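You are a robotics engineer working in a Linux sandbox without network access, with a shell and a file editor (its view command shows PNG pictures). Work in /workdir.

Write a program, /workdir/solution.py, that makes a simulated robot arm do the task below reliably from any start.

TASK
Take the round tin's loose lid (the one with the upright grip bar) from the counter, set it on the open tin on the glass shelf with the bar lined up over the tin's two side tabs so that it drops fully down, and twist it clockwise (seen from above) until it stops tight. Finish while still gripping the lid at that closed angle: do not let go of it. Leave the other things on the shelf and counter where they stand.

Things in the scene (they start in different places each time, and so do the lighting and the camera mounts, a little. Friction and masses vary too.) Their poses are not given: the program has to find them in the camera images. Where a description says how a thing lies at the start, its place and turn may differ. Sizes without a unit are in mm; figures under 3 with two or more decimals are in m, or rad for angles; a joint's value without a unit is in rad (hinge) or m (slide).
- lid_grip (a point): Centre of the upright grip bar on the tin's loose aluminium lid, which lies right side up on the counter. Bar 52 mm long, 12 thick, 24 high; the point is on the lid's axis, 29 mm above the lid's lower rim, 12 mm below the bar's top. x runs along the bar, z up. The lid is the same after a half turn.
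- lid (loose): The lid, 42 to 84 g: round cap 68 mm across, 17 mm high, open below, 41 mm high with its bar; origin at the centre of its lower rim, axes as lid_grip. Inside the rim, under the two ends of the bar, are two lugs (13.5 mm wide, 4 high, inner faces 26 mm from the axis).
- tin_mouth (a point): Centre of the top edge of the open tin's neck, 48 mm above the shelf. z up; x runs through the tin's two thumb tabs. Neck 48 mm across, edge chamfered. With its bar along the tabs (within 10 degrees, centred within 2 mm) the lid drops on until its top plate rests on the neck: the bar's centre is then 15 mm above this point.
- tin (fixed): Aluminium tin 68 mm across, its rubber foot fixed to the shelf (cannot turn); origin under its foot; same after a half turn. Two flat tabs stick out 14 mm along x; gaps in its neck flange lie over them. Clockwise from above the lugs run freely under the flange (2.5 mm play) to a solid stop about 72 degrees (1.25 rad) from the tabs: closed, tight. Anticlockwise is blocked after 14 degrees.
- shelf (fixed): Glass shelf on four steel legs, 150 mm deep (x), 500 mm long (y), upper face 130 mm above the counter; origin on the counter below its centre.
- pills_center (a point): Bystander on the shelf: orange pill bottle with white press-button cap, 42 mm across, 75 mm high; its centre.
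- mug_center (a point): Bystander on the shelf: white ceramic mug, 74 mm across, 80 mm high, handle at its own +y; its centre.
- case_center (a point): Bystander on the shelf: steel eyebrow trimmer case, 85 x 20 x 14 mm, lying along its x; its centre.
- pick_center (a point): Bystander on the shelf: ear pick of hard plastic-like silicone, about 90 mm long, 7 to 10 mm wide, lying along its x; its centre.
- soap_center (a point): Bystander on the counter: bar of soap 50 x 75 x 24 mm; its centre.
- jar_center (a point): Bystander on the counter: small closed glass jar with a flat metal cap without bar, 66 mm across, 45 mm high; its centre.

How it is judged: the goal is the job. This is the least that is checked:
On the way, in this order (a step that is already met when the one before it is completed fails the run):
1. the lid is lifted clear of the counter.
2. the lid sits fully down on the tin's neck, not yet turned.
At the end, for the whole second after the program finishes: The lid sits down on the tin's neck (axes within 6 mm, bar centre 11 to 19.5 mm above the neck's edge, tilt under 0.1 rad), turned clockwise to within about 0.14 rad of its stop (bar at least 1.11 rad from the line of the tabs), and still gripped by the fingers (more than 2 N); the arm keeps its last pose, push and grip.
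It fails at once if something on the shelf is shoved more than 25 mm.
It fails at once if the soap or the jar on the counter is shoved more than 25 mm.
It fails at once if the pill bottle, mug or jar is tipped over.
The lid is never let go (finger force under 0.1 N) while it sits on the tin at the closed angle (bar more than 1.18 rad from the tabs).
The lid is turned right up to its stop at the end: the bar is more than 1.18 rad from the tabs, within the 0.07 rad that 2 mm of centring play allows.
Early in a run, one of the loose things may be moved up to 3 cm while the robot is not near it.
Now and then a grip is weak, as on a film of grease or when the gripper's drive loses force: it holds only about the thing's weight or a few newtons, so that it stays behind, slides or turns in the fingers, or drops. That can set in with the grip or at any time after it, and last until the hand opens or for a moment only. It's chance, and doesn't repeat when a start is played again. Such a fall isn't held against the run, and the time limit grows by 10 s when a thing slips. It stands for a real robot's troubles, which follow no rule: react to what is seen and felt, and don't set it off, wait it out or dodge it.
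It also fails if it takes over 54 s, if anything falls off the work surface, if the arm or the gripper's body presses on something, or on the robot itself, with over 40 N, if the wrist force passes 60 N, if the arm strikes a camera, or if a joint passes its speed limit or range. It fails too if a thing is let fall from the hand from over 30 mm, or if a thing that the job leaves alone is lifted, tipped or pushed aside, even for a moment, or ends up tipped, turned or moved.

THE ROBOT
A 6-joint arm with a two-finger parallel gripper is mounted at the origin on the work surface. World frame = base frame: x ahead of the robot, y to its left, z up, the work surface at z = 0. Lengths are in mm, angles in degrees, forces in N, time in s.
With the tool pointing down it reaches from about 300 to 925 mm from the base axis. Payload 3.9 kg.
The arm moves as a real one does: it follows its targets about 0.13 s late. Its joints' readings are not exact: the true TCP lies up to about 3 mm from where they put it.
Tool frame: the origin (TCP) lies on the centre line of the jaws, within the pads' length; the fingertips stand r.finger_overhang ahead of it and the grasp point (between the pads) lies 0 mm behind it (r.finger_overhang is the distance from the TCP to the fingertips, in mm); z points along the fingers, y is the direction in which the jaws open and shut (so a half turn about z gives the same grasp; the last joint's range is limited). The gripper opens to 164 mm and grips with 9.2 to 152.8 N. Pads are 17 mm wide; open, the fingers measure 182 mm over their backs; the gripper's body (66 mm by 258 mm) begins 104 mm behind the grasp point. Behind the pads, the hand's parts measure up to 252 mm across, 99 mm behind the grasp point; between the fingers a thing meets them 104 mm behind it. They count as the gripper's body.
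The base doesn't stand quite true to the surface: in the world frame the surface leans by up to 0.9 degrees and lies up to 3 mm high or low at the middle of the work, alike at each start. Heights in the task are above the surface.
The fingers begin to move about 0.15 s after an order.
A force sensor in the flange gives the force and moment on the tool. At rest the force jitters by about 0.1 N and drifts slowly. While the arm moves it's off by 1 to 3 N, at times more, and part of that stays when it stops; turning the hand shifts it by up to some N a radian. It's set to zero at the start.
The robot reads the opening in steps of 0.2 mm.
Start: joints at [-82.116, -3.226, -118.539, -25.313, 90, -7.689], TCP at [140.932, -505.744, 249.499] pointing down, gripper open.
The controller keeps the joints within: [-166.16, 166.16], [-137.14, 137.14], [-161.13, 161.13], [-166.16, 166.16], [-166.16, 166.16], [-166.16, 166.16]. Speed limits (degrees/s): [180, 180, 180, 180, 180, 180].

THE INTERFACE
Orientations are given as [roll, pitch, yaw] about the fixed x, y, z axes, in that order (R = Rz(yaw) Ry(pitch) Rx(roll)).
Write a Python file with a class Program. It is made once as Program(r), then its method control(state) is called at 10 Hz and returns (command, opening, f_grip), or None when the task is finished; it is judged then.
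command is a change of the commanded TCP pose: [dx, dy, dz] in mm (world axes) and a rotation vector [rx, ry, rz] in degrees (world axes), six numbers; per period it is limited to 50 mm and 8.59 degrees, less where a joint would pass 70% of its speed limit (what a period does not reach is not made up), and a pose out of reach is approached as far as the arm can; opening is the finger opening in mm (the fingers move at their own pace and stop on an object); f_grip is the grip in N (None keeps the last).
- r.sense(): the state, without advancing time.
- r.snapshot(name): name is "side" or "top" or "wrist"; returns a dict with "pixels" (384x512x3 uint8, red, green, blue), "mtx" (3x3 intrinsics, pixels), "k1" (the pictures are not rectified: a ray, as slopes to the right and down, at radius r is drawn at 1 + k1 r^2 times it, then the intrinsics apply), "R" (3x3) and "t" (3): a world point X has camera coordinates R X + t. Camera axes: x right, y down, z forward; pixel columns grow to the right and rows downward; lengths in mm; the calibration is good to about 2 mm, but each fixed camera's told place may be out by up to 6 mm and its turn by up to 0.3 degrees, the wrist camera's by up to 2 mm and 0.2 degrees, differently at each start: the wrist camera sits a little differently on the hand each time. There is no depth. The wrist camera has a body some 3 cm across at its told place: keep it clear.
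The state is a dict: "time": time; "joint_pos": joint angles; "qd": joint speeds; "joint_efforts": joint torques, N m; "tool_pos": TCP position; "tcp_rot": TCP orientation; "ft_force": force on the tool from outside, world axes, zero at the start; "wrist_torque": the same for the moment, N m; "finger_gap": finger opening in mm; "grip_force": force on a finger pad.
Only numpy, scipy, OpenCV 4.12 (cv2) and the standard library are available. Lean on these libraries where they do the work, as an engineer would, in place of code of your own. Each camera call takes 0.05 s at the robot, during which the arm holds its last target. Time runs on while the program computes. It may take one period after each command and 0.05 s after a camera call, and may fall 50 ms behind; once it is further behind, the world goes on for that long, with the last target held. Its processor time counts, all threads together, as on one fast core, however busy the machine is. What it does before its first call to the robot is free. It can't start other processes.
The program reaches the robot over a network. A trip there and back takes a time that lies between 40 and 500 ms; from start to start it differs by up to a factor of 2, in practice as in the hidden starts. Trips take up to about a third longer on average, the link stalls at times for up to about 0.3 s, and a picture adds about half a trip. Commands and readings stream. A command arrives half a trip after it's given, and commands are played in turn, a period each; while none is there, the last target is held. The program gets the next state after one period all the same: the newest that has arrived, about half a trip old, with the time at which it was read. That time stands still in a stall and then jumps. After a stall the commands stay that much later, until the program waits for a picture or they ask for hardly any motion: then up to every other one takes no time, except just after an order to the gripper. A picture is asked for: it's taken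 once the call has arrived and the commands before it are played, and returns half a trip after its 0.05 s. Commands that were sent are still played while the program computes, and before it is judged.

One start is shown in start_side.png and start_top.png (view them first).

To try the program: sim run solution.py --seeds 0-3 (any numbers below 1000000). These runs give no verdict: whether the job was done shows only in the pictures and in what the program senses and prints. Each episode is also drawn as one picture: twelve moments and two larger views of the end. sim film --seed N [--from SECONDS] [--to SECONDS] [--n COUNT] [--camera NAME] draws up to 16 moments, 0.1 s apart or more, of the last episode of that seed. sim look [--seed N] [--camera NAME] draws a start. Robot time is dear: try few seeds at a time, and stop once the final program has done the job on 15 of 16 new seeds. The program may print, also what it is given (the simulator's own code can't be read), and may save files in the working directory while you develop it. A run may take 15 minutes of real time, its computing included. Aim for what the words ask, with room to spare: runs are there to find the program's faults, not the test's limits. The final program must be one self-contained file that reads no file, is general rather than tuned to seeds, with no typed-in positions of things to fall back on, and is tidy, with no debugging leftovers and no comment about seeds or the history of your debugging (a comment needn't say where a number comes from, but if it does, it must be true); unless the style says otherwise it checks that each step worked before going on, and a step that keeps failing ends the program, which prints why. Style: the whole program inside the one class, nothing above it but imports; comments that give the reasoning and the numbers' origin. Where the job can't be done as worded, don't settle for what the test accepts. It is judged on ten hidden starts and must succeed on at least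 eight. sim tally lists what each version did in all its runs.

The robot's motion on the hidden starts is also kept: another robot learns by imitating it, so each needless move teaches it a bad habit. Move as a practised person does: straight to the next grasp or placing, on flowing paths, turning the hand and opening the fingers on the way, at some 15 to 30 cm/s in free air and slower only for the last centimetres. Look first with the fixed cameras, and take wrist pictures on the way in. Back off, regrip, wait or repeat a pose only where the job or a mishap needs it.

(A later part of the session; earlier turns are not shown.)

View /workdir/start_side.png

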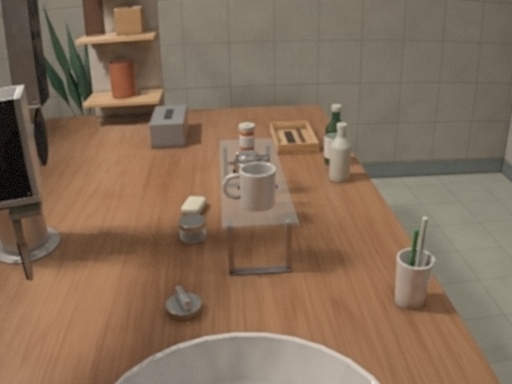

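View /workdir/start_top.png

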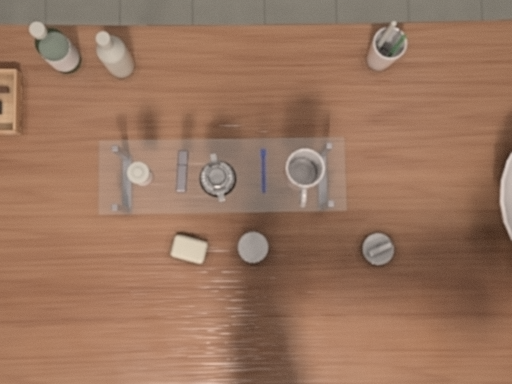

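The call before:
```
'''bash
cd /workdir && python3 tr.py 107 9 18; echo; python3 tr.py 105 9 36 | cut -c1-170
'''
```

```text
9.01 [609.5  98.1 209.2  89.6   0. ] [609.6  97.9 212.3] 89.6 F [-2.5  5.2 -0. ] T [-0.08 -0.05  0.09] 11.7 22
9.12 [609.5  98.1 208.2  89.6   0. ] [609.6  97.9 211.1] 89.6 F [-2.7  5.9 -0. ] T [-0.08 -0.05  0.09] 11.7 22
9.22 [609.5  98.1 207.2  89.6   0. ] [609.5  97.9 210.1] 89.7 F [-2.7  5.5  0.1] T [-0.07 -0.04  0.09] 11.7 22
9.32 [609.5  98.1 206.2  89.6   0. ] [609.5  97.9 209. ] 89.6 F [-2.5  5.5 -0.3] T [-0.07 -0.05  0.08] 11.7 22
9.42 [609.5  98.1 205.2  89.6   0. ] [609.5  97.9 208.1] 89.6 F [-2.4  6.  -0.2] T [-0.07 -0.05  0.1 ] 11.7 22
9.52 [609.5  98.1 204.2  89.6   0. ] [609.5  97.9 207.1] 89.7 F [-2.3  5.3 -0.6] T [-0.07 -0.05  0.08] 11.7 22
9.62 [609.5  98.1 203.2  89.6   0. ] [609.5  97.9 206. ] 89.7 F [-2.3  5.2  0.2] T [-0.07 -0.04  0.09] 11.7 22
9.72 [609.5  98.1 202.2  89.6   0. ] [609.5  97.9 205.1] 89.6 F [-2.6  5.3 -0.1] T [-0.06 -0.04  0.11] 11.7 22
9.82 [609.7  97.7 202.2  89.6   0. ] [610.   98.  204.7] 89.7 F [-3.3  5.8  4.6] T [-0.07  0.13  0.06] 11.9 10
9.92 [610.   97.4 202.2  89.6   0. ] [610.2  98.  204.1] 89.7 F [-3.2  6.6  7.3] T [0.18 0.11 0.08] 11.9 10
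10.02 [610.   97.4 201.2  89.6   0. ] [610.5  98.  203.8] 89.7 F [-1.7  5.9  2.3] T [-0.06 -0.17  0.07] 11.9 8
10.12 [610.   97.4 200.2  89.6   0. ] [609.8  98.  202.3] 89.7 F [-2.3  5.2  0.5] T [-0.08 -0.06  0.08] 11.9 4
10.22 [610.   97.4 199.2  89.6   0. ] [609.6  98.  201.6] 89.7 F [-2.2  5.4  0.5] T [-0.08 -0.06  0.08] 11.9 4
10.32 [610.   97.4 198.2  89.6   0. ] [609.7  97.8 200.7] 89.7 F [-2.9  5.2  0.9] T [-0.06 -0.01  0.07] 11.9 4
10.42 [610.   97.4 197.2  89.6   0. ] [609.8  97.7 199.9] 89.7 F [-2.8  5.2  0.7] T [-0.06 -0.01  0.06] 11.9 4
10.53 [610.   97.4 196.2  89.6   0. ] [609.9  97.5 198.9] 89.7 F [-2.9  5.5  0.7] T [-0.06 -0.01  0.06] 11.9 4
10.62 [610.   97.4 195.2  89.6   0. ] [609.9  97.4 198.1] 89.7 F [-3.1  5.3  0.5] T [-0.07  0.01  0.06] 11.9 4
10.72 [610.   97.4 194.2  89.6   0. ] [610.   97.3 197.1] 89.7 F [-2.5  5.3  1.3] T [-0.09  0.01  0.08] 11.9 4
10.82 [610.   97.4 193.2  89.6   0. ] [610.   97.3 196. ] 89.6 F [-2.6  5.4  1.1] T [-0.09 -0.02  0.08] 11.9 4
10.93 [610.   97.4 192.2  89.6   0. ] [610.   97.3 195. ] 89.7 F [-2.6  4.9  1. ] T [-0.09 -0.01  0.06] 11.9 4
11.02 [609.9  97.4 194.4  89.6   0. ] [610.   97.3 194.1] 89.6 F [-2.4  5.4  0.7] T [-0.06 -0.    0.08] 11.9 4
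11.12 [609.9  97.4 199.3  89.7   0. ] [610.5  97.3 193.6] 89.7 F [-3.7  5.5  5.8] T [-0.09  0.28  0.08] 11.9 4
11.22 [609.6  97.  206.8  89.7   0. ] [610.4  97.3 193.6] 89.6 F [-1.   5.4  5.6] T [-0.07 -0.29  0.08] 11.9 4
11.32 [608.5  95.5 216.9  89.8   0. ] [608.9  97.2 194.5] 89.7 F [-2.9  5.2 -2.1] T [-0.04 -0.01  0.08] 11.9 3
11.43 [606.   91.6 227.2  90.1   0. ] [608.9  97.  200.3] 89.7 F [-2.3  5.8 -1.4] T [-0.03 -0.05  0.08] 11.9 4
11.53 [601.9  85.5 235.9  90.5   0. ] [608.8  96.2 209.4] 89.7 F [-2.   5.7 -0.6] T [-0.02 -0.09  0.08] 11.9 4
11.62 [596.9  77.9 242.8  91.    0. ] [607.5  93.7 219.8] 89.9 F [-1.3  6.2  0.1] T [ 0.   -0.07  0.09] 6.5 0
11.72 [591.2  69.7 248.2  91.6   0. ] [605.   89.7 228.9] 90.2 F [-3.1  5.4 -0.2] T [-0.01 -0.06  0.08] 0.9 0
11.82 [585.   61.1 252.4  92.2   0. ] [600.9  83.4 237.3] 90.6 F [-2.6  5.2 -1. ] T [ 0.   -0.01  0.08] 0.4 0
11.92 [578.9  52.9 255.6  92.8   0. ] [596.6  75.8 245. ] 91.1 F [-2.   6.1  0.4] T [-0.03 -0.08  0.1 ] 0.4 0
12.03 [574.2  46.7 257.6  93.3   0. ] [590.   66.8 250.1] 91.8 F [-2.9  5.2 -0.1] T [-0.07 -0.05  0.11] 0.4 0
12.12 [571.   42.6 258.8  93.6   0. ] [583.7  58.5 253.8] 92.4 F [-3.5  5.6  0.2] T [-0.1  -0.03  0.1 ] 0.4 0
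12.22 [569.2  40.2 259.4  93.8   0. ] [578.5  51.8 256.2] 92.9 F [-3.2  5.5 -0.6] T [-0.1   0.01  0.1 ] 0.4 0
12.32 [569.2  40.2 259.4  93.8   0. ] [573.8  45.7 258.1] 93.3 F [-3.   5.8  0.2] T [-0.11 -0.01  0.12] 0.4 0
12.43 [571.3  43.  258.2  93.5   0. ] [570.9  42.1 259.1] 93.6 F [-3.3  4.9  0.3] T [-0.12  0.01  0.09] 0.4 0
12.65 [571.3  43.  258.2  93.5   0. ] [569.3  40.2 259.6] 93.7 F [-2.4  5.6  0.1] T [-0.04 -0.05  0.11] 0.4 0
12.74 [571.3  43.  258.2  93.5   0. ] [569.3  40.8 258.6] 93.7 F [-2.1  4.9 -0.1] T [-0.07 -0.01  0.11] 0.4 0
12.85 [571.3  43.  258.2  93.5   0. ] [570.1  42.  257.9] 93.6 F [-1.8  5.  -0.1] T [-0.04 -0.05  0.09] 0.4 0
12.95 [571.3  43.  258.2  93.5   0. ] [570.8  42.4 258. ] 93.5 F [-2.6  5.2 -0.2] T [-0.05 -0.06  0.08] 9.8 0
13.05 [571.9  34.3 258.2  91.4   0. ] [571.   42.6 258.2] 93.5 F [-3.   5.4  0.1] T [-0.07 -0.06  0.09] 23.9 0
13.28 [572.3  21.1 258.2  88.1   0. ] [571.3  42.7 258.2] 93.5 F [-3.   6.8  0.3] T [ 0.07 -0.05  0.09] 39.7 0
13.37 [572.    0.5 258.1  83.2   0. ] [571.5  39.5 258.3] 92.6 F [-3.2  7.2  0.2] T [ 0.09 -0.04  0.1 ] 39.9 0
13.47 [570.3 -25.6 258.   77.1   0. ] [572.2  28.9 258.3] 90.0 F [-3.6  7.7  1.4] T [ 0.1  -0.06  0.08] 39.9 0
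13.57 [566.9 -52.2 257.8  70.9   0. ] [572.8  12.8 258.4] 86.1 F [-3.3  7.2 -0.2] T [ 0.06 -0.06  0.08] 39.9 0
13.67 [561.9 -78.6 257.7  64.8   0. ] [572.6  -6.2 258.6] 81.6 F [-2.   6.5 -0.5] T [ 0.06 -0.06  0.07] 39.9 0
13.78 [ 555.5 -104.7  257.4   58.8    0. ] [570.4 -33.2 258.4] 75.3 F [-1.1  5.9  0.1] T [-0.05 -0.08  0.06] 39.9 0
13.86 [ 547.7 -130.4  257.2   52.8    0. ] [567.3 -55.1 258.3] 70.3 F [-0.6  5.9  0.3] T [-0.07 -0.06  0.07] 39.9 0
13.97 [ 538.4 -155.6  257.    46.9    0. ] [561.3 -85.8 258.1] 63.2 F [-0.7  6.3 -0.5] T [-0.08 -0.05  0.02] 39.9 0
14.07 [ 527.8 -180.3  256.7   41.     0. ] [ 555.1 -109.7  257.9] 57.7 F [-0.1  5.2 -1.2] T [-0.08 -0.06 -0.  ] 39.9 0
14.17 [ 516.  -204.4  256.4   35.1    0. ] [ 547.  -135.3  257.7] 51.8 F [0.  6.2 0.3] T [-0.09 -0.04 -0.02] 39.9 0
14.28 [ 503.  -227.9  256.1   29.3    0. ] [ 536.7 -162.6  257.5] 45.3 F [0.2 6.6 0.1] T [-0.1  -0.04 -0.04] 39.9 0
14.38 [ 488.7 -250.7  255.8   23.5    0. ] [ 525.8 -187.2  257.1] 39.5 F [ 0.4  5.3 -0.1] T [-0.09 -0.03 -0.04] 39.9 0
14.47 [ 473.4 -272.7  255.5   17.6    0. ] [ 514.7 -209.3  256.9] 34.1 F [ 0.8  5.1 -0.2] T [-0.07 -0.03 -0.05] 39.9 0
14.57 [ 457.  -294.   255.1   11.8    0. ] [ 500.2 -234.6  256.5] 27.8 F [0.8 5.9 0.3] T [-0.1  -0.03 -0.08] 39.9 0
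14.68 [ 439.4 -314.4  254.8    6.     0. ] [ 485.7 -257.2  256.3] 21.9 F [0.7 5.2 0.2] T [-0.1  -0.   -0.11] 39.9 0
14.78 [ 421.  -333.9  254.4    0.1    0. ] [ 470.  -279.1  255.9] 16.1 F [ 0.9  3.9 -0.1] T [-0.08 -0.01 -0.08] 39.9 0
14.88 [ 401.6 -352.4  254.1   -5.7    0. ] [ 453.3 -300.2  255.6] 10.2 F [ 1.4  4.6 -0.2] T [-0.09 -0.01 -0.11] 39.9 0
14.97 [ 381.3 -370.1  253.7  -11.6    0. ] [ 437.  -318.7  255.3] 4.9 F [1.3 5.2 0.2] T [-0.08 -0.03 -0.13] 39.9 0
15.07 [ 360.2 -386.7  253.3  -17.5    0. ] [ 418.3 -338.1  255. ] -1.0 F [1.6 4.8 1.2] T [-0.09 -0.   -0.13] 39.9 0
15.18 [ 338.3 -402.3  252.9  -23.4    0. ] [ 397.1 -358.1  254.5] -7.3 F [1.8 3.2 0.2] T [-0.07  0.01 -0.13] 39.9 0
15.28 [ 315.8 -416.9  252.5  -29.4    0. ] [ 376.5 -375.5  254.2] -13.2 F [3.2 3.6 1.2] T [-0.08  0.03 -0.11] 39.9 0
15.37 [ 292.6 -430.6  252.1  -35.3    0. ] [ 357.  -390.5  253.8] -18.6 F [ 1.7  2.6 -0.7] T [-0.07  0.   -0.13] 39.9 0
15.47 [ 269.  -443.2  251.6  -41.4    0. ] [ 333.1 -407.2  253.4] -25.0 F [2.2 2.9 1.8] T [-0.07  0.   -0.12] 39.9 0
15.57 [ 244.8 -455.   251.2  -47.4    0. ] [ 310.4 -421.7  253. ] -31.0 F [2.4 1.4 1.3] T [-0.06  0.02 -0.14] 39.9 0
15.67 [ 220.3 -466.   250.8  -53.5    0. ] [ 289.  -434.   252.7] -36.5 F [ 2.2  2.1 -0.1] T [-0.05  0.03 -0.11] 39.9 0
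15.78 [ 195.6 -476.6  250.3  -59.7    0. ] [ 263.2 -447.6  252.2] -43.0 F [2.1 2.9 0.2] T [-0.05  0.06 -0.11] 39.9 0
15.87 [ 172.4 -486.7  249.9  -65.6    0. ] [ 241.  -458.3  251.8] -48.5 F [ 3.2  1.9 -0.2] T [-0.05  0.03 -0.14] 39.9 0
15.97 [ 155.5 -495.   249.6  -70.1    0. ] [ 214.4 -470.2  251.3] -55.2 F [1.1 0.8 0.2] T [-0.02  0.04 -0.09] 39.9 0
16.07 [ 145.3 -501.6  249.4  -73.     0. ] [ 192.4 -479.7  251.2] -60.7 F [0.5 0.  0.8] T [-0.08  0.1  -0.12] 39.9 0
16.17 [ 140.9 -505.6  249.3  -74.4    0. ] [ 171.1 -488.4  250.3] -66.1 F [-0.2  1.1 -0.5] T [-0.04  0.19 -0.07] 39.9 0
16.27 [ 149.2 -503.1  249.3  -74.     0. ] [ 154.6 -496.6  249.8] -70.5 F [-0.3 -0.8  0.2] T [-0.07  0.2  -0.07] 39.9 0
16.49 [ 161.7 -498.9  249.2  -73.3    0. ] [ 142.  -505.   249.5] -74.1 F [-0.6  0.1  0. ] T [-0.1   0.18 -0.07] 39.9 0
16.60 [ 180.9 -491.4  249.   -72.3    0. ] [ 145.1 -504.4  249.5] -74.2 F [-0.5 -0.   0.2] T [-0.07  0.19 -0.05] 39.9 0
16.70 [ 204.5 -480.5  248.6  -71.1    0. ] [ 154.6 -501.7  249.6] -73.7 F [-1.6 -0.3  0.1] T [-0.06  0.18 -0.03] 39.9 0
16.79 [ 228.  -467.5  248.   -69.8    0. ] [ 168.5 -497.2  249.6] -73.0 F [-0.9  0.2 -0.4] T [-0.11  0.16 -0.03] 39.9 0
16.90 [ 250.7 -453.1  247.3  -68.6    0. ] [ 190.3 -488.4  249.5] -71.9 F [ 0.9 -0.9 -0.2] T [-0.04  0.03 -0.03] 39.9 0
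16.99 [ 272.4 -437.4  246.5  -67.5    0. ] [ 210.2 -478.6  249.1] -70.8 F [-0.2 -0.5 -0.6] T [-0.07  0.   -0.02] 39.9 0
17.09 [ 293.1 -420.2  245.5  -66.3    0. ] [ 232.9 -465.7  248.5] -69.6 F [0.9 0.4 1.4] T [-0.03  0.01 -0.04] 39.9 0
17.20 [ 312.8 -402.   244.4  -65.1    0. ] [ 257.2 -449.9  247.7] -68.3 F [0.5 0.3 0.1] T [-0.06 -0.04 -0.02] 39.9 0
17.30 [ 331.4 -382.7  243.2  -64.     0. ] [ 278.7 -433.7  246.8] -67.1 F [0.7 0.2 1. ] T [-0.03 -0.01 -0.02] 39.9 0
17.40 [ 348.8 -362.2  241.9  -62.9    0. ] [ 299.1 -416.3  245.9] -66.0 F [1.  0.4 1.2] T [-0.02  0.01 -0.04] 39.9 0
17.50 [ 365.  -340.9  240.4  -61.7    0. ] [ 318.6 -397.7  244.7] -64.8 F [ 0.2 -0.7 -0.2] T [-0.03 -0.03 -0.05] 39.9 0
17.59 [ 380.  -318.6  238.9  -60.6    0. ] [ 335.4 -379.7  243.6] -63.8 F [ 1.5 -0.5  0.4] T [-0.02 -0.01 -0.03] 39.9 0
17.70 [ 393.7 -295.6  237.2  -59.5    0. ] [ 354.  -357.3  242.2] -62.6 F [1.7 0.4 0.1] T [-0.03 -0.02 -0.07] 39.9 0
17.80 [ 406.1 -271.8  235.3  -58.4    0. ] [ 370.  -335.7  240.7] -61.4 F [ 1.3  0.1 -1.1] T [-0.02 -0.02 -0.04] 39.9 0
17.90 [ 417.1 -247.4  233.3  -57.3    0. ] [ 384.6 -313.2  239. ] -60.3 F [ 0.3  0.8 -0.3] T [-0.04 -0.02 -0.07] 39.9 0
18.00 [ 426.8 -222.4  231.1  -56.2    0. ] [ 398.  -289.9  237.3] -59.2 F [2.  0.8 1. ] T [-0.02 -0.01 -0.05] 39.9 0

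9.08 [561.  128.7 249.4   7.9  32. ] [534.5 128.1 258.9] 8.0 F [-8.6 -3.9 -3.2] T [ 0.03  1.14 -0.22] 11.7 40
9.18 [571.9 128.8 244.4   7.9  32. ] [541.7 128.2 256.7] 7.9 F [-9.  -3.4 -3.3] T [ 0.01  1.1  -0.22] 11.7 40
9.28 [582.5 128.7 238.7   7.8  32. ] [552.4 128.2 252.8] 7.9 F [-8.5 -3.2 -3.2] T [ 0.    1.04 -0.23] 11.7 40
9.38 [591.1 128.6 232.7   7.8  32. ] [562.6 128.1 248.6] 7.8 F [-7.5 -3.1 -3.3] T [ 0.02  1.07 -0.22] 11.7 40
9.48 [596.5 128.5 227.1   7.8  32. ] [573.2 128.1 243.7] 7.8 F [-7.8 -2.9 -3.5] T [ 0.02  1.08 -0.22] 11.7 40
9.58 [599.1 128.4 222.5   7.8  32. ] [583.  128.  237.9] 7.7 F [-7.5 -3.2 -3.6] T [ 0.01  1.04 -0.21] 11.7 40
9.68 [599.9 128.4 219.5   7.8  32. ] [590.3 127.9 232.5] 7.7 F [-7.5 -3.  -3.8] T [ 0.    1.03 -0.22] 11.7 40
9.78 [600.  128.4 217.8   7.8  32. ] [595.6 127.9 227.1] 7.7 F [-7.9 -3.8 -3.5] T [ 0.02  1.04 -0.23] 11.7 40
9.88 [600.  128.4 217.8   7.8  32. ] [598.6 128.  222.5] 7.7 F [-7.8 -3.3 -3.4] T [ 0.02  1.08 -0.22] 11.7 40
9.98 [600.  128.4 216.8   7.8  32. ] [599.6 128.1 219.7] 7.7 F [-7.9 -2.9 -3.7] T [-0.    1.08 -0.22] 11.7 22
10.08 [600.  128.4 215.8   7.8  32. ] [600.  128.2 218.6] 7.8 F [-7.9 -2.8 -3.3] T [-0.    1.11 -0.21] 11.7 22
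10.18 [600.  128.4 214.8   7.8  32. ] [600.3 128.2 218.2] 7.8 F [-8.  -3.3 -3.4] T [ 0.02  1.08 -0.21] 11.7 22
10.28 [600.  128.4 213.8   7.8  32. ] [600.6 128.2 217.7] 7.8 F [-8.4 -3.  -3.1] T [ 0.01  1.08 -0.22] 11.7 22
10.38 [600.  128.4 212.8   7.8  32. ] [600.6 128.2 216.7] 7.8 F [-8.  -3.3 -3.3] T [ 0.01  1.09 -0.22] 11.7 22
10.43 [600.  128.4 211.8   7.8  32. ] [600.4 128.2 215.9] 7.8 F [-8.  -3.  -3.3] T [ 0.03  1.1  -0.21] 11.7 22
10.57 [600.  128.4 210.8   7.8  32. ] [600.2 128.2 214.3] 7.8 F [-8.5 -3.2 -2.7] T [-0.09  1.17 -0.26] 11.7 22
10.68 [600.  128.4 209.8   7.8  32. ] [600.1 128.2 213. ] 7.8 F [-8.5 -3.1 -3.2] T [-0.04  1.15 -0.25] 11.7 22
10.78 [600.  128.4 208.8   7.8  32. ] [600.1 128.2 212.2] 7.8 F [-8.1 -3.5 -3.3] T [-0.03  1.14 -0.23] 11.7 22
10.88 [600.  128.4 207.8   7.8  32. ] [600.  128.2 211.1] 7.8 F [-8.1 -3.3 -3.6] T [-0.02  1.13 -0.23] 11.7 22
10.97 [600.  128.4 206.8   7.8  32. ] [600.  128.2 210.1] 7.8 F [-8.2 -3.4 -3.2] T [-0.02  1.13 -0.23] 11.7 22
11.07 [600.  128.4 205.8   7.8  32. ] [600.  128.2 209.1] 7.8 F [-8.  -3.4 -2.8] T [-0.02  1.12 -0.22] 11.7 22
11.12 [600.  128.4 204.8   7.8  32. ] [600.  128.2 208.6] 7.8 F [-8.1 -3.3 -3.1] T [-0.02  1.13 -0.24] 11.7 22
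11.12 [600.  128.4 203.8   7.8  32. ] [600.  128.2 208.6] 7.8 F [-8.1 -3.3 -3.1] T [-0.02  1.13 -0.24] 11.7 22
11.38 [600.  128.4 202.8   7.8  32. ] [600.  128.2 206.3] 7.8 F [-7.8 -3.2 -3. ] T [-0.   1.1 -0.2] 11.7 22
11.47 [600.  128.4 201.8   7.8  32. ] [600.  128.2 206. ] 7.8 F [-8.3 -3.1 -2.5] T [-0.02  1.1  -0.23] 11.9 10
11.57 [600.  128.4 200.8   7.8  32. ] [600.  128.2 205.5] 7.8 F [-8.  -3.1 -2.6] T [-0.05  1.13 -0.23] 11.9 10
11.68 [600.  128.4 199.8   7.8  32. ] [600.  128.2 204.6] 7.8 F [-8.1 -3.3 -2.9] T [ 0.01  1.08 -0.22] 11.9 10
11.72 [600.  128.4 198.8   7.8  32. ] [600.1 128.2 204.1] 7.8 F [-8.  -3.2 -2.3] T [ 0.01  1.03 -0.21] 11.9 10
11.88 [600.  128.4 197.8   7.8  32. ] [600.2 128.2 202.8] 7.8 F [-8.  -3.  -2.2] T [ 0.05  0.94 -0.2 ] 11.9 10
11.97 [600.  128.4 196.8   7.8  32. ] [600.1 128.2 201.7] 7.8 F [-7.8 -2.6 -1.9] T [-0.    0.94 -0.23] 11.9 10
12.08 [600.  128.4 195.8   7.8  32. ] [600.1 128.2 200.6] 7.8 F [-7.9 -2.8 -2.2] T [-0.02  0.94 -0.22] 11.9 10
12.17 [600.  128.4 194.8   7.8  32. ] [600.  128.2 199.7] 7.8 F [-7.9 -3.1 -2.3] T [-0.01  0.94 -0.25] 11.9 10
12.28 [600.  128.4 197.2   7.8  32. ] [600.  128.2 198.5] 7.8 F [-8.1 -3.2 -1.7] T [-0.02  0.94 -0.26] 11.9 10
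12.38 [599.9 128.4 202.3   7.8  32. ] [600.  128.2 197.6] 7.8 F [-7.6 -3.3 -2.2] T [-0.05  0.95 -0.23] 11.9 10
12.47 [599.4 128.4 210.2   7.8  32. ] [600.  128.2 196.6] 7.8 F [-8.  -3.6 -2. ] T [-0.04  0.94 -0.26] 11.9 10
12.47 [597.  128.4 220.7   7.8  32. ] [600.  128.2 196.6] 7.8 F [-8.  -3.6 -2. ] T [-0.04  0.94 -0.26] 11.9 10
12.67 [591.6 128.5 231.    7.8  32. ] [600.  128.1 196.1] 7.8 F [-7.3 -3.2 -2.8] T [ 0.06  0.93 -0.21] 11.9 16
12.78 [583.6 128.5 239.5   7.8  32. ] [598.9 128.1 198.8] 7.8 F [-8.  -2.9 -4.8] T [ 0.01  1.19 -0.21] 11.9 16
12.88 [573.9 128.5 246.1   7.8  32. ] [598.8 128.1 205.9] 7.8 F [-8.1 -2.5 -4.9] T [ 0.02  1.09 -0.22] 11.9 16
12.97 [563.4 128.5 251.2   7.9  32. ] [597.5 127.9 214.5] 7.8 F [-7.7 -3.  -4.1] T [ 0.03  1.05 -0.22] 11.9 16
13.08 [552.4 128.3 255.2   7.9  32. ] [594.1 127.9 226.4] 7.8 F [-6.7 -3.3 -2.9] T [ 0.03  1.   -0.22] 11.9 16
13.18 [541.7 128.1 258.3   7.9  32. ] [588.3 127.9 235.3] 7.8 F [-8.3 -3.1 -3.3] T [ 0.02  1.02 -0.21] 11.9 16
13.28 [533.4 127.8 260.3   8.   32. ] [579.  128.  243.6] 7.9 F [-7.3 -2.9 -3.7] T [ 0.01  1.07 -0.21] 11.9 16
13.38 [527.9 127.6 261.5   8.   32. ] [569.  128.  249.4] 7.9 F [-7.9 -3.3 -3.4] T [ 0.02  1.07 -0.21] 11.9 16
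13.47 [524.7 127.5 262.1   8.   32. ] [559.2 127.9 253.7] 7.9 F [-8.2 -3.2 -3.2] T [ 0.01  1.11 -0.21] 11.9 16
13.57 [524.7 127.5 262.1   8.   32. ] [548.5 127.7 257.4] 7.9 F [-8.2 -2.5 -2.8] T [-0.    1.14 -0.2 ] 11.9 16
< truncated lines 135-182 >
....7 139.7 195.1 -54.6  32. ] [601.7 135.9 195.1] -40.1 F [-5.8  0.8  8.3] T [-0.36 -0.24 -0.25] 11.9 16
18.78 [603.  139.9 195.1 -56.5  32. ] [602.4 136.5 195. ] -45.7 F [-6.6  0.1  8.3] T [-0.65  0.02 -0.49] 11.9 16
18.88 [603.2 140.  195.2 -57.6  32. ] [602.9 137.1 195. ] -50.6 F [-5.2 -0.   6.3] T [-0.55  0.14 -0.45] 11.9 15
18.99 [603.4 140.1 195.2 -58.4  32. ] [603.3 137.7 195.1] -54.2 F [-4.2  0.3  4.6] T [-0.36  0.2  -0.37] 11.9 16
19.09 [603.5 140.2 195.3 -59.2  32. ] [603.4 137.9 195.1] -56.2 F [-4.2  0.4  4. ] T [-0.31  0.22 -0.37] 11.9 16
19.19 [603.6 140.3 195.3 -60.   32. ] [603.6 138.  195. ] -57.5 F [-4.5 -0.2  4.3] T [-0.26  0.28 -0.38] 11.9 16
19.28 [603.8 140.4 195.4 -60.8  32. ] [603.6 138.1 195.1] -58.3 F [-4.1  0.8  4.5] T [-0.26  0.33 -0.4 ] 11.9 16
19.38 [603.9 140.4 195.4 -61.6  32. ] [603.8 138.2 195.1] -59.2 F [-3.6  0.2  4.2] T [-0.27  0.38 -0.41] 11.9 16
19.48 [604.1 140.5 195.5 -62.4  32. ] [603.8 138.3 195.1] -60.0 F [-4.2  0.   4. ] T [-0.24  0.39 -0.42] 11.9 16
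19.57 [604.2 140.6 195.5 -63.2  32. ] [603.9 138.4 195.1] -60.7 F [-4.8 -0.1  3.7] T [-0.15  0.41 -0.43] 11.9 16
19.68 [604.4 140.7 195.5 -64.   32. ] [603.9 138.5 195.1] -61.6 F [-5.1 -0.4  2.4] T [-0.08  0.59 -0.47] 11.9 16
19.78 [604.5 140.7 195.6 -64.8  32. ] [603.9 138.6 195.1] -62.4 F [-6.1  0.5  2.7] T [-0.16  0.93 -0.61] 11.9 16
19.88 [604.7 140.8 195.6 -65.6  32. ] [603.9 138.6 195.2] -63.1 F [-6.9  0.1  2.4] T [-0.19  1.16 -0.69] 11.9 16
19.99 [604.8 140.9 195.6 -66.4  32. ] [604.  138.6 195.2] -64.0 F [-7.3  0.1  2.9] T [-0.33  1.31 -0.79] 12.2 16
19.99 [605.  141.  195.6 -67.2  32. ] [604.  138.6 195.2] -64.0 F [-7.3  0.1  2.9] T [-0.33  1.31 -0.79] 12.2 16
20.19 [605.2 141.  195.7 -68.   32. ] [604.2 138.7 195.3] -65.4 F [-8.8 -0.9  3.7] T [-0.53  1.56 -0.97] 12.4 16
20.28 [605.3 141.1 195.7 -68.8  32. ] [604.3 138.7 195.3] -65.9 F [-9.5 -1.5  4.5] T [-0.61  1.65 -1.04] 12.6 16
20.38 [605.5 141.1 195.8 -69.6  32. ] [604.4 138.7 195.3] -66.7 F [-9.9 -1.5  5.2] T [-0.75  1.78 -1.12] 12.6 16
20.48 [605.6 141.2 195.8 -70.4  32. ] [604.6 138.7 195.4] -67.5 F [-9.9 -1.4  5.4] T [-0.85  1.89 -1.18] 12.8 16
20.58 [605.8 141.3 195.9 -71.2  32. ] [604.7 138.7 195.4] -68.2 F [-10.7  -2.2   5.2] T [-0.94  1.99 -1.27] 13.0 16
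20.68 [605.9 141.3 195.9 -72.   32. ] [604.9 138.7 195.5] -69.0 F [-10.8  -2.6   5.7] T [-1.05  2.09 -1.33] 13.2 16
20.79 [606.1 141.4 196.  -72.8  32. ] [605.  138.7 195.6] -69.9 F [-11.5  -2.5   5.8] T [-1.21  2.15 -1.41] 13.7 16
20.88 [606.3 141.4 196.1 -73.6  32. ] [605.2 138.7 195.7] -70.6 F [-11.4  -2.8   6.7] T [-1.35  2.22 -1.44] 13.9 16
20.99 [606.4 141.5 196.1 -74.4  32. ] [605.3 138.8 195.8] -71.5 F [-11.7  -3.    6.7] T [-1.48  2.28 -1.53] 14.1 16
21.08 [606.4 141.5 196.1 -74.4  32. ] [605.5 138.8 195.9] -72.2 F [-12.3  -3.4   7.1] T [-1.54  2.32 -1.57] 14.3 16
21.19 [606.4 141.5 196.1 -74.4  32. ] [605.7 139.  196.1] -73.1 F [-11.8  -3.1   7.2] T [-1.54  2.36 -1.55] 14.5 16
21.29 [606.4 141.5 196.1 -74.4  32. ] [605.9 139.  196.3] -73.8 F [-11.5  -3.2   7.4] T [-1.57  2.35 -1.54] 15.0 16
21.38 [606.4 141.5 196.1 -74.4  32. ] [606.  139.2 196.4] -74.1 F [-11.4  -3.3   7.9] T [-1.61  2.38 -1.57] 15.0 16
21.49 [605.9 141.3 196.1 -71.9  32. ] [606.  139.1 196.4] -74.3 F [-11.4  -3.3   8.1] T [-1.63  2.36 -1.54] 15.0 16
21.89 [605.2 141.  196.1 -68.1  32. ] [606.  139.1 196.4] -74.3 F [-11.7  -3.5   7.8] T [-1.62  2.34 -1.53] 15.0 16
21.99 [604.1 140.5 196.1 -62.4  32. ] [606.3 139.2 196.3] -73.3 F [-15.5  -2.9  12.2] T [-2.26  3.29 -2.25] 15.0 16
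22.09 [602.8 139.7 196.1 -55.2  32. ] [606.1 139.1 196.3] -70.8 F [-13.2  -1.6  11. ] T [-1.74  2.72 -1.89] 14.1 15
22.19 [601.6 138.8 196.1 -47.9  32. ] [605.6 139.  196. ] -66.5 F [-9.8 -1.9  7. ] T [-1.16  2.17 -1.44] 13.0 15
22.28 [600.7 137.9 196.1 -42.2  32. ] [604.5 138.8 195.3] -61.1 F [-9.9 -1.9  3.5] T [-0.89  1.9  -1.4 ] 12.2 15
22.38 [600.2 137.3 196.1 -38.5  32. ] [603.4 138.3 195.4] -54.7 F [-7.2 -1.4  0.8] T [-0.35  1.35 -1.01] 11.9 15
22.48 [599.9 136.9 196.1 -35.9  32. ] [602.2 137.8 195.4] -48.2 F [-6.6 -0.4 -0.9] T [ 0.05  1.11 -0.73] 11.9 16
22.59 [599.9 136.9 196.1 -35.9  32. ] [601.  137.2 195.6] -42.4 F [-5.5  0.8 -2.4] T [ 0.47  0.91 -0.37] 11.9 16
23.01 [599.9 136.9 196.1 -35.9  32. ] [599.8 136.5 196.1] -35.9 F [-5.6  0.2 -3.5] T [ 0.58  0.94 -0.32] 11.9 16
23.11 [599.9 136.9 196.1 -35.9  32. ] [599.9 136.5 196.2] -35.9 F [-5.8 -0.1 -4. ] T [ 0.49  1.   -0.37] 11.9 16
23.20 [599.9 136.9 196.1 -35.9  32. ] [599.9 136.8 196.3] -35.9 F [-5.   1.7 -3.1] T [ 0.82  0.85 -0.15] 18.9 0
23.31 [601.  136.2 197.1 -35.9  32. ] [599.9 136.8 196.3] -35.9 F [-5.3  1.4 -3.3] T [ 0.81  0.85 -0.15] 34.1 0
23.40 [602.1 135.5 198.  -35.9  32. ] [599.9 136.8 196.3] -35.9 F [-5.   1.6 -3.2] T [ 0.79  0.85 -0.14] 39.1 0
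23.51 [602.1 135.5 198.  -35.9  32. ] [600.  136.5 196.3] -35.9 F [-5.3  1.2 -3.1] T [ 0.81  0.84 -0.16] 39.9 0
23.61 [602.1 135.5 198.  -35.9  32. ] [600.7 135.8 196.4] -35.9 F [-5.6  1.2 -3.7] T [ 0.82  0.83 -0.16] 39.9 0
23.71 [602.1 135.5 198.  -35.9  32. ] [601.5 135.4 197.1] -35.9 F [-5.6  1.1 -3. ] T [ 0.82  0.82 -0.16] 39.9 0
23.81 [602.1 135.5 198.  -35.9  32. ] [601.9 135.3 197.6] -35.9 F [-5.3  1.1 -3.2] T [ 0.82  0.82 -0.16] 33.0 0
23.91 [602.1 135.5 198.  -35.9  32. ] [602.  135.2 197.9] -35.9 F [-6.2  1.3 -3.2] T [ 0.82  0.81 -0.18] 19.1 0
24.00 [602.3 135.7 198.  -37.4  32. ] [602.  135.1 198. ] -35.9 F [-6.4  0.2 -3.4] T [ 0.51  0.92 -0.36] 11.7 40
24.11 [602.6 136.1 198.  -40.4  32. ] [602.  135.1 198. ] -35.9 F [-6.4  0.2 -3.9] T [ 0.62  0.94 -0.31] 11.7 40
24.20 [603.1 136.6 197.9 -44.9  32. ] [602.2 135.1 198. ] -36.4 F [-5.7  1.1 -3. ] T [ 0.74  0.84 -0.19] 11.9 22
24.31 [603.8 137.2 197.9 -50.7  32. ] [602.6 135.1 198. ] -38.2 F [-5.   1.4 -3.2] T [ 0.81  0.76 -0.15] 11.9 22
24.40 [604.3 137.6 197.9 -54.1  32. ] [602.9 135.4 197.9] -40.7 F [-5.1  0.8 -2.3] T [ 0.65  0.77 -0.22] 11.9 22
24.50 [604.6 137.8 197.9 -56.2  32. ] [603.5 135.6 197.7] -44.8 F [-5.1  0.1 -2.3] T [ 0.56  0.81 -0.3 ] 11.9 10
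24.61 [604.7 137.9 197.8 -57.4  32. ] [604.2 136.2 197.5] -49.9 F [-4.6  1.  -2.9] T [ 0.67  0.78 -0.32] 11.9 10
24.71 [604.9 137.9 197.8 -58.2  32. ] [604.4 136.6 197.6] -53.4 F [-3.9  1.2 -3.6] T [ 0.74  0.88 -0.34] 11.9 10
24.81 [605.  138.  197.8 -59.   32. ] [604.6 136.8 197.6] -55.7 F [-4.2  1.  -3.2] T [ 0.78  0.88 -0.35] 11.9 10
24.91 [605.1 138.1 197.7 -59.8  32. ] [604.7 136.9 197.6] -57.2 F [-4.1  1.1 -4. ] T [ 0.82  0.86 -0.35] 11.9 10
24.99 [605.2 138.1 197.7 -60.6  32. ] [604.8 137.1 197.7] -58.0 F [-4.6  0.7 -3.9] T [ 0.76  0.95 -0.41] 11.9 10
25.11 [605.3 138.2 197.7 -61.4  32. ] [604.9 137.3 197.7] -59.0 F [-5.2  0.6 -3.3] T [ 0.59  1.11 -0.54] 11.9 10
25.20 [605.4 138.3 197.6 -62.2  32. ] [604.9 137.4 197.7] -59.7 F [-6.4 -0.4 -3.7] T [ 0.56  1.27 -0.63] 11.9 10
25.29 [605.5 138.3 197.6 -63.   32. ] [605.  137.7 197.8] -60.5 F [-6.8 -0.  -3.3] T [ 0.55  1.42 -0.68] 11.9 10
25.41 [605.7 138.4 197.6 -63.8  32. ] [605.1 137.9 198.1] -61.4 F [-7.   0.2 -3.6] T [ 0.57  1.53 -0.72] 12.2 10
25.51 [605.8 138.4 197.5 -64.6  32. ] [605.3 138.  198.2] -62.2 F [-7.9  0.2 -3.1] T [ 0.45  1.64 -0.83] 12.2 10
25.61 [605.9 138.5 197.5 -65.4  32. ] [605.5 138.  198.2] -63.0 F [-8.4 -0.2 -2.3] T [ 0.39  1.73 -0.9 ] 12.4 10
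25.70 [606.  138.5 197.5 -66.2  32. ] [605.6 138.1 198.3] -63.7 F [-8.   0.3 -1.9] T [ 0.38  1.76 -0.88] 12.6 10
25.81 [606.1 138.6 197.5 -67.   32. ] [605.8 138.3 198.3] -64.6 F [-7.3 -0.1 -1.9] T [ 0.41  1.72 -0.84] 12.6 10
25.91 [606.3 138.6 197.5 -67.8  32. ] [605.9 138.3 198.3] -65.4 F [-7.6  0.2 -1.8] T [ 0.43  1.67 -0.83] 12.8 10
26.01 [606.4 138.7 197.5 -68.6  32. ] [606.  138.4 198.3] -66.2 F [-6.9  0.1 -1.8] T [ 0.47  1.65 -0.8 ] 13.0 10
26.10 [606.5 138.7 197.4 -69.4  32. ] [606.1 138.5 198.3] -66.9 F [-7.1  0.3 -1.8] T [ 0.49  1.61 -0.79] 13.0 10
26.20 [606.6 138.8 197.4 -70.2  32. ] [606.3 138.5 198.3] -67.7 F [-7.  -0.1 -1.9] T [ 0.49  1.59 -0.77] 13.2 10
26.31 [606.8 138.8 197.4 -71.   32. ] [606.4 138.6 198.3] -68.6 F [-7.   0.2 -1.8] T [ 0.45  1.58 -0.77] 13.5 10
26.41 [606.9 138.8 197.4 -71.8  32. ] [606.5 138.6 198.3] -69.4 F [-6.9 -0.1 -1.9] T [ 0.39  1.58 -0.78] 13.7 10
26.50 [607.  138.9 197.4 -72.6  32. ] [606.6 138.6 198.3] -70.1 F [-6.6 -0.1 -1.4] T [ 0.34  1.56 -0.78] 13.9 10
26.60 [607.1 138.9 197.4 -73.4  32. ] [606.7 138.7 198.2] -70.9 F [-6.6 -0.3 -1.9] T [ 0.34  1.58 -0.79] 14.1 10
26.70 [607.3 139.  197.4 -74.2  32. ] [606.8 138.7 198.2] -71.7 F [-7.4 -0.7 -1.8] T [ 0.31  1.57 -0.81] 14.3 10
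26.81 [607.4 139.  197.3 -75.   32. ] [607.  138.7 198.3] -72.6 F [-6.7 -0.3 -2. ] T [ 0.27  1.62 -0.82] 14.5 10
26.91 [607.4 139.  197.3 -75.   32. ] [607.1 138.7 198.3] -73.4 F [-7.1 -0.3 -2.3] T [ 0.18  1.61 -0.86] 14.8 10
27.01 [607.4 139.  197.3 -75.   32. ] [607.2 138.9 198.3] -74.1 F [-7.6 -1.5 -1.5] T [ 0.07  1.71 -0.93] 15.2 10
27.11 [607.4 139.  197.3 -75.   32. ] [607.2 138.9 198.4] -74.7 F [-7.7 -1.8 -1.3] T [-0.04  1.74 -0.98] 15.4 10
27.20 [607.4 139.  197.3 -75.   32. ] [607.3 139.  198.4] -74.9 F [-7.9 -1.5 -1. ] T [-0.08  1.76 -1.01] 15.4 10
27.31 [607.  138.9 197.3 -72.5  32. ] [607.2 139.  198.4] -74.9 F [-7.9 -1.7 -0.8] T [-0.08  1.75 -1.  ] 15.4 10
27.58 [606.4 138.7 197.3 -68.7  32. ] [607.3 139.  198.4] -75.0 F [-8.1 -1.7 -1.1] T [-0.05  1.74 -0.99] 15.4 10
27.69 [605.5 138.3 197.3 -63.   32. ] [607.5 139.1 198.2] -74.0 F [-12.3  -1.7   3. ] T [-0.73  2.62 -1.66] 15.2 11
27.79 [604.5 137.7 197.3 -55.7  32. ] [607.6 138.8 198.2] -71.4 F [-10.   -0.9   2.7] T [-0.47  2.31 -1.41] 14.5 10
27.88 [603.6 137.  197.3 -48.5  32. ] [607.4 138.7 198.2] -67.9 F [-9.4 -0.8  0.6] T [-0.14  2.04 -1.22] 13.9 10
27.98 [602.9 136.3 197.3 -42.7  32. ] [606.8 138.7 197.9] -62.3 F [-8.2 -0.2 -0.2] T [ 0.02  1.92 -1.11] 13.2 10
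28.09 [602.5 135.9 197.3 -39.   32. ] [605.7 138.3 197.7] -54.9 F [-8.1 -0.6 -3.4] T [ 0.2   1.93 -1.07] 12.8 10
28.19 [602.2 135.5 197.3 -36.4  32. ] [604.8 137.4 198. ] -48.3 F [-9.1 -2.2 -3.4] T [ 0.02  1.84 -1.06] 12.6 10
28.28 [602.2 135.5 197.3 -36.4  32. ] [604.  136.7 198.4] -43.4 F [-8.7 -2.3 -2.5] T [-0.09  1.81 -1.01] 12.4 10
28.53 [602.2 135.5 197.3 -36.4  32. ] [603.1 135.5 199. ] -37.0 F [-7.6 -2.6 -3.7] T [-0.17  1.69 -0.94] 12.2 10
28.64 [602.2 135.5 197.3 -36.4  32. ] [603.  135.4 199. ] -36.6 F [-8.1 -2.6 -3.9] T [-0.19  1.7  -0.96] 12.2 10
28.73 [602.2 135.5 197.3 -36.4  32. ] [603.2 136.5 199.3] -36.5 F [-4.9  1.7 -2.5] T [ 0.85  0.82 -0.12] 19.1 0
28.83 [602.2 135.5 198.  -36.4  32. ] [603.  136.3 198.9] -36.5 F [-5.   1.4 -3.5] T [ 0.83  0.86 -0.14] 33.0 0
28.93 [602.2 135.5 198.  -36.4  32. ] [602.6 136.  198.3] -36.4 F [-5.   1.3 -3.3] T [ 0.83  0.86 -0.14] 39.1 0
29.04 [602.2 135.5 198.  -36.4  32. ] [602.5 135.8 198.1] -36.4 F [-5.   1.6 -3.6] T [ 0.82  0.86 -0.14] 39.9 0
29.13 [602.2 135.5 198.  -36.4  32. ] [602.5 135.6 197.9] -36.4 F [-5.4  1.8 -3.3] T [ 0.82  0.84 -0.16] 39.9 0
29.23 [602.2 135.5 198.  -36.4  32. ] [602.4 135.5 197.9] -36.4 F [-5.1  1.3 -3.2] T [ 0.82  0.85 -0.16] 34.9 0
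29.33 [602.2 135.5 198.  -36.4  32. ] [602.3 135.4 198. ] -36.4 F [-5.4  1.4 -3.7] T [ 0.82  0.84 -0.16] 20.2 0
29.43 [602.3 135.7 198.  -37.9  32. ] [602.2 135.3 198. ] -36.4 F [-6.1  0.4 -2.9] T [ 0.53  0.96 -0.33] 11.7 40
29.53 [602.7 136.1 198.  -40.9  32. ] [602.2 135.2 198.1] -36.4 F [-5.7  1.  -3.5] T [ 0.74  0.96 -0.23] 11.7 40
29.64 [603.2 136.7 198.  -45.4  32. ] [602. 135. 198.] -36.9 F [-5.3  2.3  0.8] T [ 0.61  0.38 -0.06] 11.9 22
29.74 [603.9 137.3 198.  -51.   32. ] [602.2 134.8 197.9] -38.5 F [-5.2  1.5  0.6] T [ 0.45  0.39 -0.13] 11.9 22
29.83 [604.3 137.6 198.  -54.3  32. ] [602.7 134.9 197.9] -41.3 F [-4.2  1.8  2. ] T [ 0.37  0.34 -0.13] 11.9 22
29.93 [604.6 137.8 198.  -56.3  32. ] [603.4 135.4 197.8] -45.6 F [-4.8  2.1  1.8] T [ 0.32  0.2  -0.13] 11.9 22
30.04 [604.8 137.9 198.  -57.5  32. ] [604.  136.1 197.8] -50.6 F [-3.7  2.5  0.1] T [ 0.56  0.23 -0.08] 11.9 22
30.14 [604.9 137.9 198.  -58.3  32. ] [604.3 136.5 197.8] -53.9 F [-3.1  2.  -0.3] T [ 0.68  0.27 -0.07] 11.9 22
30.23 [605.  138.  198.  -59.1  32. ] [604.4 136.7 197.8] -55.8 F [-3.1  1.8 -0.5] T [ 0.75  0.29 -0.08] 11.9 22
30.33 [605.1 138.1 198.  -59.9  32. ] [604.5 136.8 197.8] -57.2 F [-2.9  2.1 -1.1] T [ 0.75  0.31 -0.09] 11.9 22
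30.43 [605.2 138.1 198.  -60.7  32. ] [604.6 137.  197.8] -58.1 F [-3.1  1.7 -1.2] T [ 0.64  0.46 -0.19] 11.9 22
30.54 [605.3 138.2 198.  -61.5  32. ] [604.7 137.1 197.8] -59.1 F [-4.3 -0.1 -1.7] T [ 0.48  0.68 -0.37] 11.9 22
30.63 [605.4 138.3 198.  -62.3  32. ] [604.7 137.3 197.9] -59.8 F [-4.1 -0.5 -2.4] T [ 0.39  0.95 -0.51] 11.9 22
30.74 [605.6 138.3 198.  -63.1  32. ] [604.7 137.5 197.9] -60.7 F [-6.8 -1.1 -2.8] T [ 0.25  1.5  -0.79] 11.9 22
30.84 [605.7 138.4 198.  -63.9  32. ] [604.7 137.6 197.9] -61.5 F [-8.8 -1.  -2.8] T [ 0.21  1.99 -0.98] 11.9 22
30.93 [605.8 138.4 198.  -64.7  32. ] [604.7 137.8 197.8] -62.2 F [-10.1  -0.5  -1.4] T [ 0.05  2.33 -1.11] 11.9 22
31.04 [605.9 138.5 198.  -65.5  32. ] [604.7 137.9 197.9] -63.0 F [-12.   -1.9   0.7] T [-0.28  2.64 -1.36] 11.9 22
31.14 [606.  138.5 198.  -66.3  32. ] [604.8 137.9 198. ] -63.8 F [-13.3  -1.3   1. ] T [-0.29  2.82 -1.37] 11.9 22
31.23 [606.1 138.6 198.  -67.1  32. ] [605.  137.9 198. ] -64.5 F [-13.4  -1.2   2.1] T [-0.37  2.89 -1.36] 11.9 23
31.33 [606.2 138.6 198.  -67.9  32. ] [605.1 137.9 198.1] -65.3 F [-13.2  -1.2   1.6] T [-0.27  2.78 -1.3 ] 12.2 23
31.44 [606.3 138.7 198.1 -68.7  32. ] [605.2 138.  198.1] -66.2 F [-13.5  -1.6   2.2] T [-0.44  2.78 -1.29] 12.4 23
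31.54 [606.5 138.7 198.1 -69.5  32. ] [605.4 138.  198.3] -67.0 F [-12.5  -1.7   2.3] T [-0.48  2.73 -1.24] 12.4 23
31.63 [606.6 138.7 198.1 -70.3  32. ] [605.6 138.  198.4] -67.7 F [-12.5  -1.7   2.6] T [-0.54  2.66 -1.18] 12.6 24
31.74 [606.7 138.8 198.1 -71.1  32. ] [605.7 138.  198.4] -68.6 F [-12.2  -2.1   2.3] T [-0.54  2.62 -1.14] 12.8 24
31.83 [606.8 138.8 198.2 -71.9  32. ] [605.9 138.  198.6] -69.3 F [-11.9  -1.7   2.2] T [-0.55  2.55 -1.1 ] 13.0 24
31.93 [607.  138.9 198.2 -72.7  32. ] [606.1 138.1 198.7] -70.1 F [-11.6  -1.6   2.6] T [-0.65  2.41 -1.04] 13.0 24
32.04 [607.1 138.9 198.2 -73.5  32. ] [606.2 138.1 198.7] -71.0 F [-10.8  -1.6   2.3] T [-0.62  2.3  -0.95] 13.2 25
32.13 [607.2 138.9 198.3 -74.3  32. ] [606.4 138.1 198.8] -71.7 F [-9.5 -2.9  1.9] T [-0.67  2.12 -0.84] 13.5 25
32.23 [607.3 139.  198.3 -75.1  32. ] [606.5 138.2 198.9] -72.5 F [-9.1 -2.1  1.2] T [-0.82  1.81 -0.69] 13.7 25
32.34 [607.3 139.  198.3 -75.1  32. ] [606.7 138.2 199.1] -73.4 F [-9.1 -2.4  1. ] T [-0.61  1.98 -0.64] 13.9 27
32.42 [607.3 139.  198.3 -75.1  32. ] [606.9 138.3 199.2] -74.0 F [-8.3 -3.2  0.6] T [-0.72  1.74 -0.54] 14.1 26
32.53 [607.3 139.  198.3 -75.1  32. ] [606.9 138.4 199.2] -74.6 F [-7.5 -3.4  0.2] T [-0.76  1.65 -0.05] 13.9 46
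32.63 [607.3 139.  198.3 -75.1  32. ] [607.  138.4 199.2] -74.8 F [-7.5 -3.8  0. ] T [-0.77  1.59 -0.02] 13.9 46
32.73 [607.3 139.  198.3 -75.1  32. ] [607.  138.4 199.3] -74.8 F [-7.2 -3.7 -0.2] T [-0.75  1.53  0.03] 13.9 46
```

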